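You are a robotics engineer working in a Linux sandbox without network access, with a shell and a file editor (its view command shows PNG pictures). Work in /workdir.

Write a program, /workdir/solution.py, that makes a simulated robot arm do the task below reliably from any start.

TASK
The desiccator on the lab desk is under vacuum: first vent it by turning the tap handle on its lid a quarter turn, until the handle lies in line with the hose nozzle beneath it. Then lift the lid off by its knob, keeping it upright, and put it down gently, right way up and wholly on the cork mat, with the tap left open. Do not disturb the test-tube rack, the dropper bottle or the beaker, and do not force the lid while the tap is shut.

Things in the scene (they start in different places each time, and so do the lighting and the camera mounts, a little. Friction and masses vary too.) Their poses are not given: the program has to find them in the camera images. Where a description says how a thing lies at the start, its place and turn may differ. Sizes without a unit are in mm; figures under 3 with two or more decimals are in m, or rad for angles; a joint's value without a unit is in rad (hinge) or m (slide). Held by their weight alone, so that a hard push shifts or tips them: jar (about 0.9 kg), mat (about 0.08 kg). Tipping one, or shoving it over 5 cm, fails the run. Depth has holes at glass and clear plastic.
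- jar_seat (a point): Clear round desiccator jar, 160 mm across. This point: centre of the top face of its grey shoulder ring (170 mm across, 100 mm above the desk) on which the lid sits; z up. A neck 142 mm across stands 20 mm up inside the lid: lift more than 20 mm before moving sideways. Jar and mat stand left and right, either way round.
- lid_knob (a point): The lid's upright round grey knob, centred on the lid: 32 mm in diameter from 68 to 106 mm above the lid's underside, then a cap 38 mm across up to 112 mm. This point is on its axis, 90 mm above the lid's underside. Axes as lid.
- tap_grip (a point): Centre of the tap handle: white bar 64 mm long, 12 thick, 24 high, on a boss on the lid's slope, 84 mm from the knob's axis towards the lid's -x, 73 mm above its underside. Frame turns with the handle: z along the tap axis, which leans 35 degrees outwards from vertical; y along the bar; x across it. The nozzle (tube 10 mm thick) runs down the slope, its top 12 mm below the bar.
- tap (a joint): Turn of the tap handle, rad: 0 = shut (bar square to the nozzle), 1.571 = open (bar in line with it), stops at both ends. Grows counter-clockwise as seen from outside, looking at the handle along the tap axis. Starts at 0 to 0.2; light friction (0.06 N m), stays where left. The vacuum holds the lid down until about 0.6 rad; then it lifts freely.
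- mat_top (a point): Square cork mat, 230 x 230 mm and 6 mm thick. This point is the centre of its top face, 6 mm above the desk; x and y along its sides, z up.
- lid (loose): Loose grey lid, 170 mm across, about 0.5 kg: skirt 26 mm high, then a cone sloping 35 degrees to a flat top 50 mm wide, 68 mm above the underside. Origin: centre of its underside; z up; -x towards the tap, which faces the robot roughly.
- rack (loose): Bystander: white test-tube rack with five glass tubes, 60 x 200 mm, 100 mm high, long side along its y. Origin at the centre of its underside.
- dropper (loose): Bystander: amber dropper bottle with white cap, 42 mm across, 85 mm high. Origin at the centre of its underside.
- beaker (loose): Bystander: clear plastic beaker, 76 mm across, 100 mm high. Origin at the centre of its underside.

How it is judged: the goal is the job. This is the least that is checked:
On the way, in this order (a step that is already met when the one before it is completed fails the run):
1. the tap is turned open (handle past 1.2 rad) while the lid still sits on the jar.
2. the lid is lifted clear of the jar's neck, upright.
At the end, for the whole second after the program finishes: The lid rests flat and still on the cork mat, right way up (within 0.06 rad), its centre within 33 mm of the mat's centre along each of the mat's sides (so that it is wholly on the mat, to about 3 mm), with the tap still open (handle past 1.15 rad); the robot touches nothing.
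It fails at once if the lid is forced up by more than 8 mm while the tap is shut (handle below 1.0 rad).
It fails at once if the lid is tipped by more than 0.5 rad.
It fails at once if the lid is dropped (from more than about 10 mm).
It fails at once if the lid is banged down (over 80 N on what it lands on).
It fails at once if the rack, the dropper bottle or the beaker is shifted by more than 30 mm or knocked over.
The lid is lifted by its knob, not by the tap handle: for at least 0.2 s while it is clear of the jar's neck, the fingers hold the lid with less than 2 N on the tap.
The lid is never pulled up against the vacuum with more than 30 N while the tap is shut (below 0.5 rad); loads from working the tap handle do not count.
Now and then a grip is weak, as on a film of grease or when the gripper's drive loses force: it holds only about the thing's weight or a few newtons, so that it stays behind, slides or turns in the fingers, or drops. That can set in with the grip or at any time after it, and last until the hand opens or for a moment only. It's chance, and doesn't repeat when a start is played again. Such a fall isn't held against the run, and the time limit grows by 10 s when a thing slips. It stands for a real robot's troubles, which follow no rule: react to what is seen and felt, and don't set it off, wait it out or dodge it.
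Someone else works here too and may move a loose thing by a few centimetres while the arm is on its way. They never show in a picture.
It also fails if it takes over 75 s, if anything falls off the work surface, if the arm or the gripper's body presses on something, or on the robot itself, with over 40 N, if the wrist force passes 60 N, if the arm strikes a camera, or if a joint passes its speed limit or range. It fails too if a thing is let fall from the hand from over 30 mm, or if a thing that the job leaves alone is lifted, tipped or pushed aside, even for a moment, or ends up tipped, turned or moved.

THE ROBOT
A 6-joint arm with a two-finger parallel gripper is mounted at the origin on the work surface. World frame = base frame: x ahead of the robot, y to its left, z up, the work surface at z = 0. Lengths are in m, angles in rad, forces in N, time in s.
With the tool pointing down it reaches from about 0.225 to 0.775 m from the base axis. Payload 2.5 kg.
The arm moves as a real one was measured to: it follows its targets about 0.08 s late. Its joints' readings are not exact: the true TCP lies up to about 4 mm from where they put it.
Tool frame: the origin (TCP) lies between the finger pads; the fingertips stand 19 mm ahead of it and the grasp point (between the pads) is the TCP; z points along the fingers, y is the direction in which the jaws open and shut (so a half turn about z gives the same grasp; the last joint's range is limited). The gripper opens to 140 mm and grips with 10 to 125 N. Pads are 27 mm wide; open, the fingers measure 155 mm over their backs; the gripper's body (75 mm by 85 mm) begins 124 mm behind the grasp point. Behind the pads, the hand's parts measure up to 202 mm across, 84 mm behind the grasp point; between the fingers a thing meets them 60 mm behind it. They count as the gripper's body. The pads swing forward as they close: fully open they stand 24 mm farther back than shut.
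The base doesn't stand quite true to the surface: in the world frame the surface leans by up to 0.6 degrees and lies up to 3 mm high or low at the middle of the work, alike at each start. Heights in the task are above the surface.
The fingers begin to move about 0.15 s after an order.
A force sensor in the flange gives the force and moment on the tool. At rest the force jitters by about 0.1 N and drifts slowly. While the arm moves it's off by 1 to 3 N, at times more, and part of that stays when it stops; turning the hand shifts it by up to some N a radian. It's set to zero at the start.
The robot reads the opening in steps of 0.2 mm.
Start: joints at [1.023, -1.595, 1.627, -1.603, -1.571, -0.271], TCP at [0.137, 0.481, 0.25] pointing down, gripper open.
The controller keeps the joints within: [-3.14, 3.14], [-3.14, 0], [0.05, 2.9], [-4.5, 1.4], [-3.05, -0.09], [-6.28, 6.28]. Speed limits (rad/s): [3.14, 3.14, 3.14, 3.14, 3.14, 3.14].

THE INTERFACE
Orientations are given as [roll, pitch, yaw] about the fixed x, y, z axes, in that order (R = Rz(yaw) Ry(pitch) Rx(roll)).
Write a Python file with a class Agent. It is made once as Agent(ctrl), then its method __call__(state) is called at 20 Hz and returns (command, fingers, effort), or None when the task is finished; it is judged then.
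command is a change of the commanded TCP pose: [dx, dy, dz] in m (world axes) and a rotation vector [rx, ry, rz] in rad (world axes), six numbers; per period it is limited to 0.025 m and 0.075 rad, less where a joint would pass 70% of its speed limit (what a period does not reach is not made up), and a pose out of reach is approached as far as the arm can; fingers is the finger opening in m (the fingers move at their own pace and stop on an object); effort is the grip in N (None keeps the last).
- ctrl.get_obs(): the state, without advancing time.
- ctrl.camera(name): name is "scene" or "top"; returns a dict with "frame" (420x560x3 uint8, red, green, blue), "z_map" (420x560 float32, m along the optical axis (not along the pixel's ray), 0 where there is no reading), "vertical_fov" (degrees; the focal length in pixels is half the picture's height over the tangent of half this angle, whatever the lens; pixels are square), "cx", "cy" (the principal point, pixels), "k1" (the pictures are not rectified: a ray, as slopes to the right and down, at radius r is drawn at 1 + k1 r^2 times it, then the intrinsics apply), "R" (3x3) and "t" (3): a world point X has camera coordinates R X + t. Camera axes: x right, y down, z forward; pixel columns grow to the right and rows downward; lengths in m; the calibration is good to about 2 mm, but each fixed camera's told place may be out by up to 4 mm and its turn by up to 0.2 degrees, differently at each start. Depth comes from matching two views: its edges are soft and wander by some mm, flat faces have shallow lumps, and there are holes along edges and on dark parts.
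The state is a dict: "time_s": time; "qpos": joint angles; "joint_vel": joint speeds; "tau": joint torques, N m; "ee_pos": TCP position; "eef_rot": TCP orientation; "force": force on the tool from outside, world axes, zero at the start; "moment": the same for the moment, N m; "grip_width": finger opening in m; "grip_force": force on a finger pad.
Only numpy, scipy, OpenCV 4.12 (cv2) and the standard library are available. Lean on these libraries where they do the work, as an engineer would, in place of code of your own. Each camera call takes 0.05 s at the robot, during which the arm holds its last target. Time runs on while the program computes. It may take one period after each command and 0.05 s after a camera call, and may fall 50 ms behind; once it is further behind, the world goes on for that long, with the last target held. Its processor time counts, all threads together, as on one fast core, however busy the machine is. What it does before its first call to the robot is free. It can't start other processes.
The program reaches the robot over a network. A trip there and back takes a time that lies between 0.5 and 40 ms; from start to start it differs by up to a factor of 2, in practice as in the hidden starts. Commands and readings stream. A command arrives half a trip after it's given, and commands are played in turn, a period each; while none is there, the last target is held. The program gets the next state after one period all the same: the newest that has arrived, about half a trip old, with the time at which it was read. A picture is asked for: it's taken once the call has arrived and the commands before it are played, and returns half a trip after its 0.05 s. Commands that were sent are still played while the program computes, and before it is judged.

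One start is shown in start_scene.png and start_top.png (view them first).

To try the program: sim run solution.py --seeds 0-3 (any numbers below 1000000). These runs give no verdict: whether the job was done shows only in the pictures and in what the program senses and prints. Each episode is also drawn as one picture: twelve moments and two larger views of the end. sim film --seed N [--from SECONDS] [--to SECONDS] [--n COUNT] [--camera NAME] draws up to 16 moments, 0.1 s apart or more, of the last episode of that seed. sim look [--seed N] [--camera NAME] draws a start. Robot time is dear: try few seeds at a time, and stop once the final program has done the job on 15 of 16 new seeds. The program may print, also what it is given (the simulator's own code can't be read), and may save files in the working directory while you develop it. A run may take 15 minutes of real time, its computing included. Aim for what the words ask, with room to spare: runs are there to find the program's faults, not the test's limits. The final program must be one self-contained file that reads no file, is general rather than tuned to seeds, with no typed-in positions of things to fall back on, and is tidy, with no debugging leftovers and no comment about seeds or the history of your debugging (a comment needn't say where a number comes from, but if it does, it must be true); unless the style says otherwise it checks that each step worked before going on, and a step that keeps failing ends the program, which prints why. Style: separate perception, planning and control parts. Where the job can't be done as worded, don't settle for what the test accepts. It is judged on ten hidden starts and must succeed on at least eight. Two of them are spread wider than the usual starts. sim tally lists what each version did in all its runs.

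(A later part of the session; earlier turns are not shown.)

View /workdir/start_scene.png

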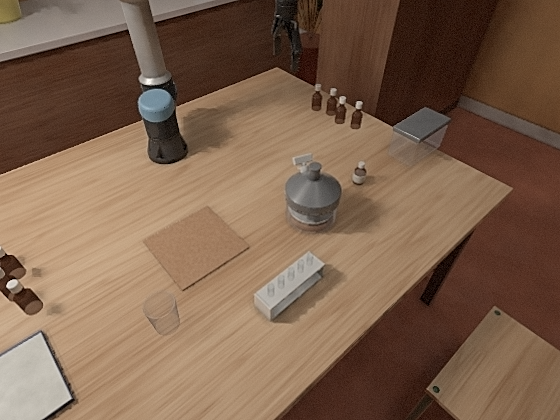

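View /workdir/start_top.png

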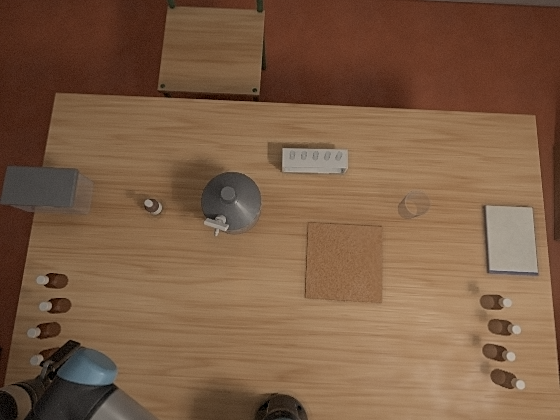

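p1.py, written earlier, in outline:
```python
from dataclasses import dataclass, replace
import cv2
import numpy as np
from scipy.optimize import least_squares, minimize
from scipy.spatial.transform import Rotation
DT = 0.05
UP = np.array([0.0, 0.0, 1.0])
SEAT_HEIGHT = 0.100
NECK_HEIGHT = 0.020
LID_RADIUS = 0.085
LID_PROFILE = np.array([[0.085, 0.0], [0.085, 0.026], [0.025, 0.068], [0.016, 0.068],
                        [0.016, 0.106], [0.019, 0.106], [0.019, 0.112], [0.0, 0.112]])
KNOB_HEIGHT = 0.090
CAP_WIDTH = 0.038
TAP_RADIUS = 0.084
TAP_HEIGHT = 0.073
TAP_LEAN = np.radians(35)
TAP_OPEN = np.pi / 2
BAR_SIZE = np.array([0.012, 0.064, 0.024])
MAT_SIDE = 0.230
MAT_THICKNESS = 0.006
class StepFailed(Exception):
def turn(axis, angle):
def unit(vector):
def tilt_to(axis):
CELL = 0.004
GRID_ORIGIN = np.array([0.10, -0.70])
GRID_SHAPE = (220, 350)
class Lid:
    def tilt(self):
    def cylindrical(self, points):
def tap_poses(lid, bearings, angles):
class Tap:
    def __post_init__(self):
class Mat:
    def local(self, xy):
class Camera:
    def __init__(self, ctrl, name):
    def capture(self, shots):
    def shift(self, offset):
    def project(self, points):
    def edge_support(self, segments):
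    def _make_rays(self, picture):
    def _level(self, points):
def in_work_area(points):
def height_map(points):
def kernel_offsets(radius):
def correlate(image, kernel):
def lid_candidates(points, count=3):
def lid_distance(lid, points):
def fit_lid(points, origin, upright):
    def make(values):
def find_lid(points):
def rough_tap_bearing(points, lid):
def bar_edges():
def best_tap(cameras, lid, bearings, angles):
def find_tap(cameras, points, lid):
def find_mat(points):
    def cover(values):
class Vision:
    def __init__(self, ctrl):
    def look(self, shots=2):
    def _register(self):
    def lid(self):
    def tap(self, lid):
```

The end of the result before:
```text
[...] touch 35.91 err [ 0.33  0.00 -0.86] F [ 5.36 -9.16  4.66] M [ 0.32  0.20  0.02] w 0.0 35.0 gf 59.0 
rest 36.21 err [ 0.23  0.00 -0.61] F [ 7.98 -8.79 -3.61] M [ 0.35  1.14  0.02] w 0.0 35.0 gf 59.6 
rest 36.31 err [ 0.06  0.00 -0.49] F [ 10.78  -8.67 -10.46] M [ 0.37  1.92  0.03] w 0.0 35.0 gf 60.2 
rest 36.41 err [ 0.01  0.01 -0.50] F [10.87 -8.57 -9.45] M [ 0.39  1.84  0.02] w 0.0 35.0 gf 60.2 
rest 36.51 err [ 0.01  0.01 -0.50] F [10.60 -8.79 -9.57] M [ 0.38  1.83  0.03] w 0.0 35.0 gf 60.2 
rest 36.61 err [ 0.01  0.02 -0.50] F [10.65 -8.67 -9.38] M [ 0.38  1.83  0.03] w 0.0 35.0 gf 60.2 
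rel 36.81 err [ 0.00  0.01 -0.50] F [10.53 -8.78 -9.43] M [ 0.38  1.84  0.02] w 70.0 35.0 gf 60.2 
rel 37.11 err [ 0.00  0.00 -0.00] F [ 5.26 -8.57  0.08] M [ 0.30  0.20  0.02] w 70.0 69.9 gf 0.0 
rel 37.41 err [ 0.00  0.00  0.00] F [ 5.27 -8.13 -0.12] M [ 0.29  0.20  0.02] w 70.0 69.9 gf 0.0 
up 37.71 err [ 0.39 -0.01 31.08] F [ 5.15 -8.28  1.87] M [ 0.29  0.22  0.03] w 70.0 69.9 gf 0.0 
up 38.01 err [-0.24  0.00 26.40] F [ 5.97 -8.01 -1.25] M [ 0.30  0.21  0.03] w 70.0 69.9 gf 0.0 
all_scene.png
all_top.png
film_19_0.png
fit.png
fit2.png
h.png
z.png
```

View /workdir/pics/film_19_0.png

```bash
cd /workdir; cat > tp2.py <<'E'
import pickle,time,sys
from p1 import *
np.set_printoptions(precision=4,suppress=True,linewidth=200)
class C:
    def __init__(s,d): s.d=d; s.i=0
    def camera(s,n): s.i+=1; return s.d[n][s.i%4]
c=C(None); V=Vision(c); ims=[]
for n in 's0 e1 e2 e3 e4'.split():
    c.d=pickle.load(open(f'data/{n}.pkl','rb')); V.look(2); l=V.lid(); t=l and V.tap(l); print(n,l,t and (t.bearing,t.angle),V.mat())
    if n!='s0': ims.append(np.vstack([c.d[k][0]['frame'][:,:,::-1] for k in('top','scene')]))
cv2.imwrite('pics/e.png',np.hstack(ims))
E
python3 tp2.py
```

View /workdir/pics/e.png

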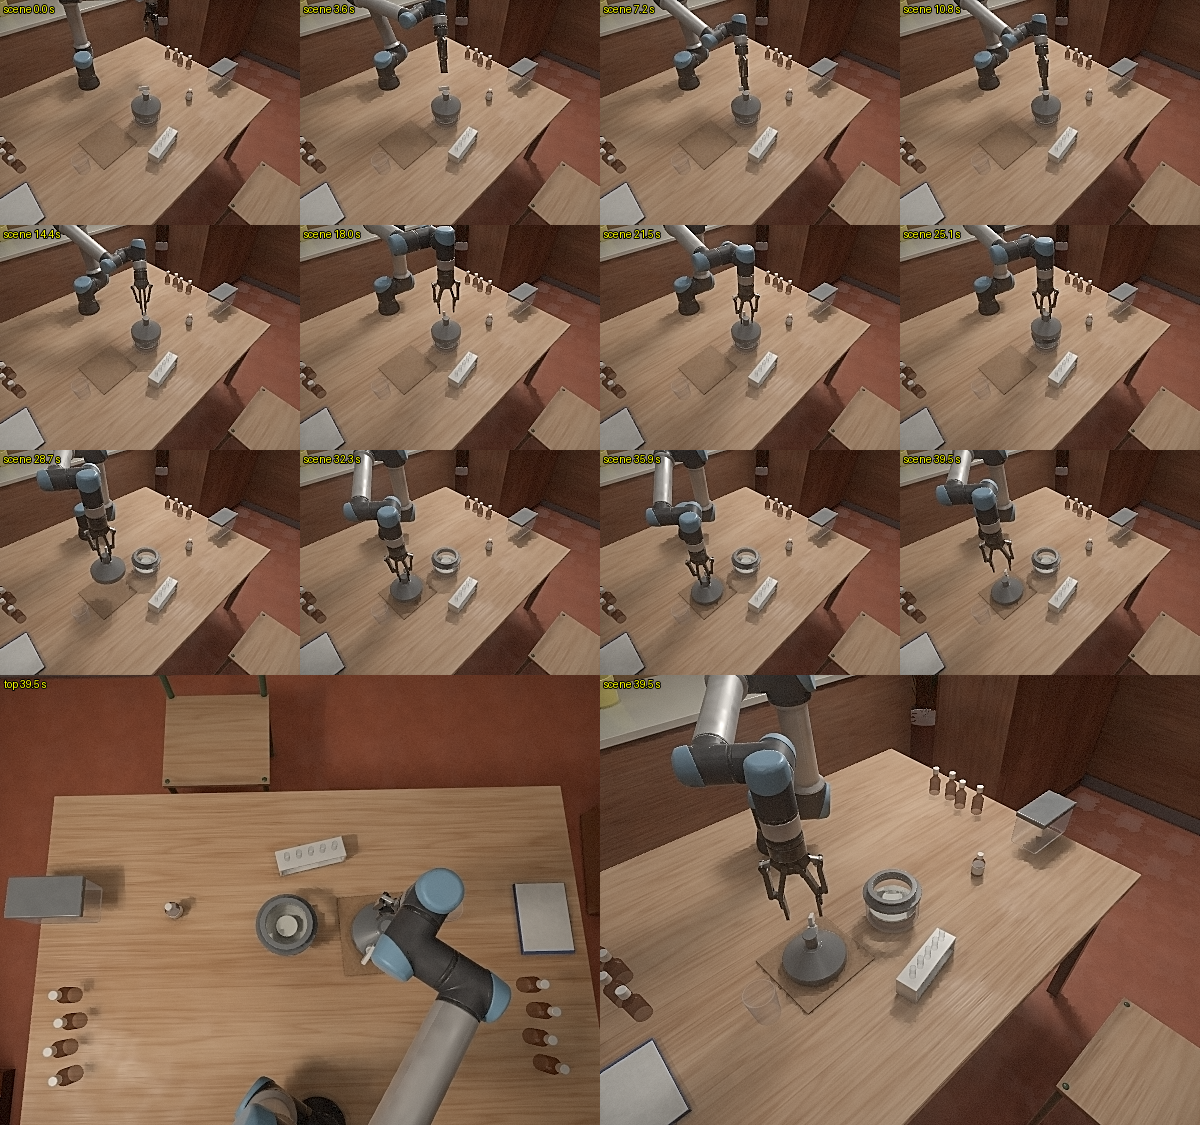

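```text
s0 Lid(origin=array([0.5311, 0.0745, 0.1004]), axis=array([0., 0., 1.])) (np.float64(2.5265263333777703), np.float64(0.17879966607226333)) Mat(centre=array([ 0.5128, -0.1973]), yaw=np.float64(0.07520625521704494))
e1 Lid(origin=array([0.5311, 0.0745, 0.1004]), axis=array([0., 0., 1.])) (np.float64(2.5561173038632234), np.float64(0.238199499108395)) Mat(centre=array([ 0.5138, -0.1971]), yaw=np.float64(0.0697564118592956))
e2 Lid(origin=array([0.6374, 0.6961, 0.0632]), axis=array([0.2765, 0.4734, 0.8363])) None Mat(centre=array([ 0.5128, -0.198 ]), yaw=np.float64(0.07466720587942206))
e3 Lid(origin=array([0.635 , 0.6991, 0.0645]), axis=array([0.2789, 0.4647, 0.8404])) None Mat(centre=array([ 0.5134, -0.1967]), yaw=np.float64(0.07535869967959322))
e4 Lid(origin=array([0.6406, 0.6824, 0.062 ]), axis=array([0.4395, 0.3645, 0.821 ])) None Mat(centre=array([ 0.5125, -0.1972]), yaw=np.float64(0.0767433327003699))
```

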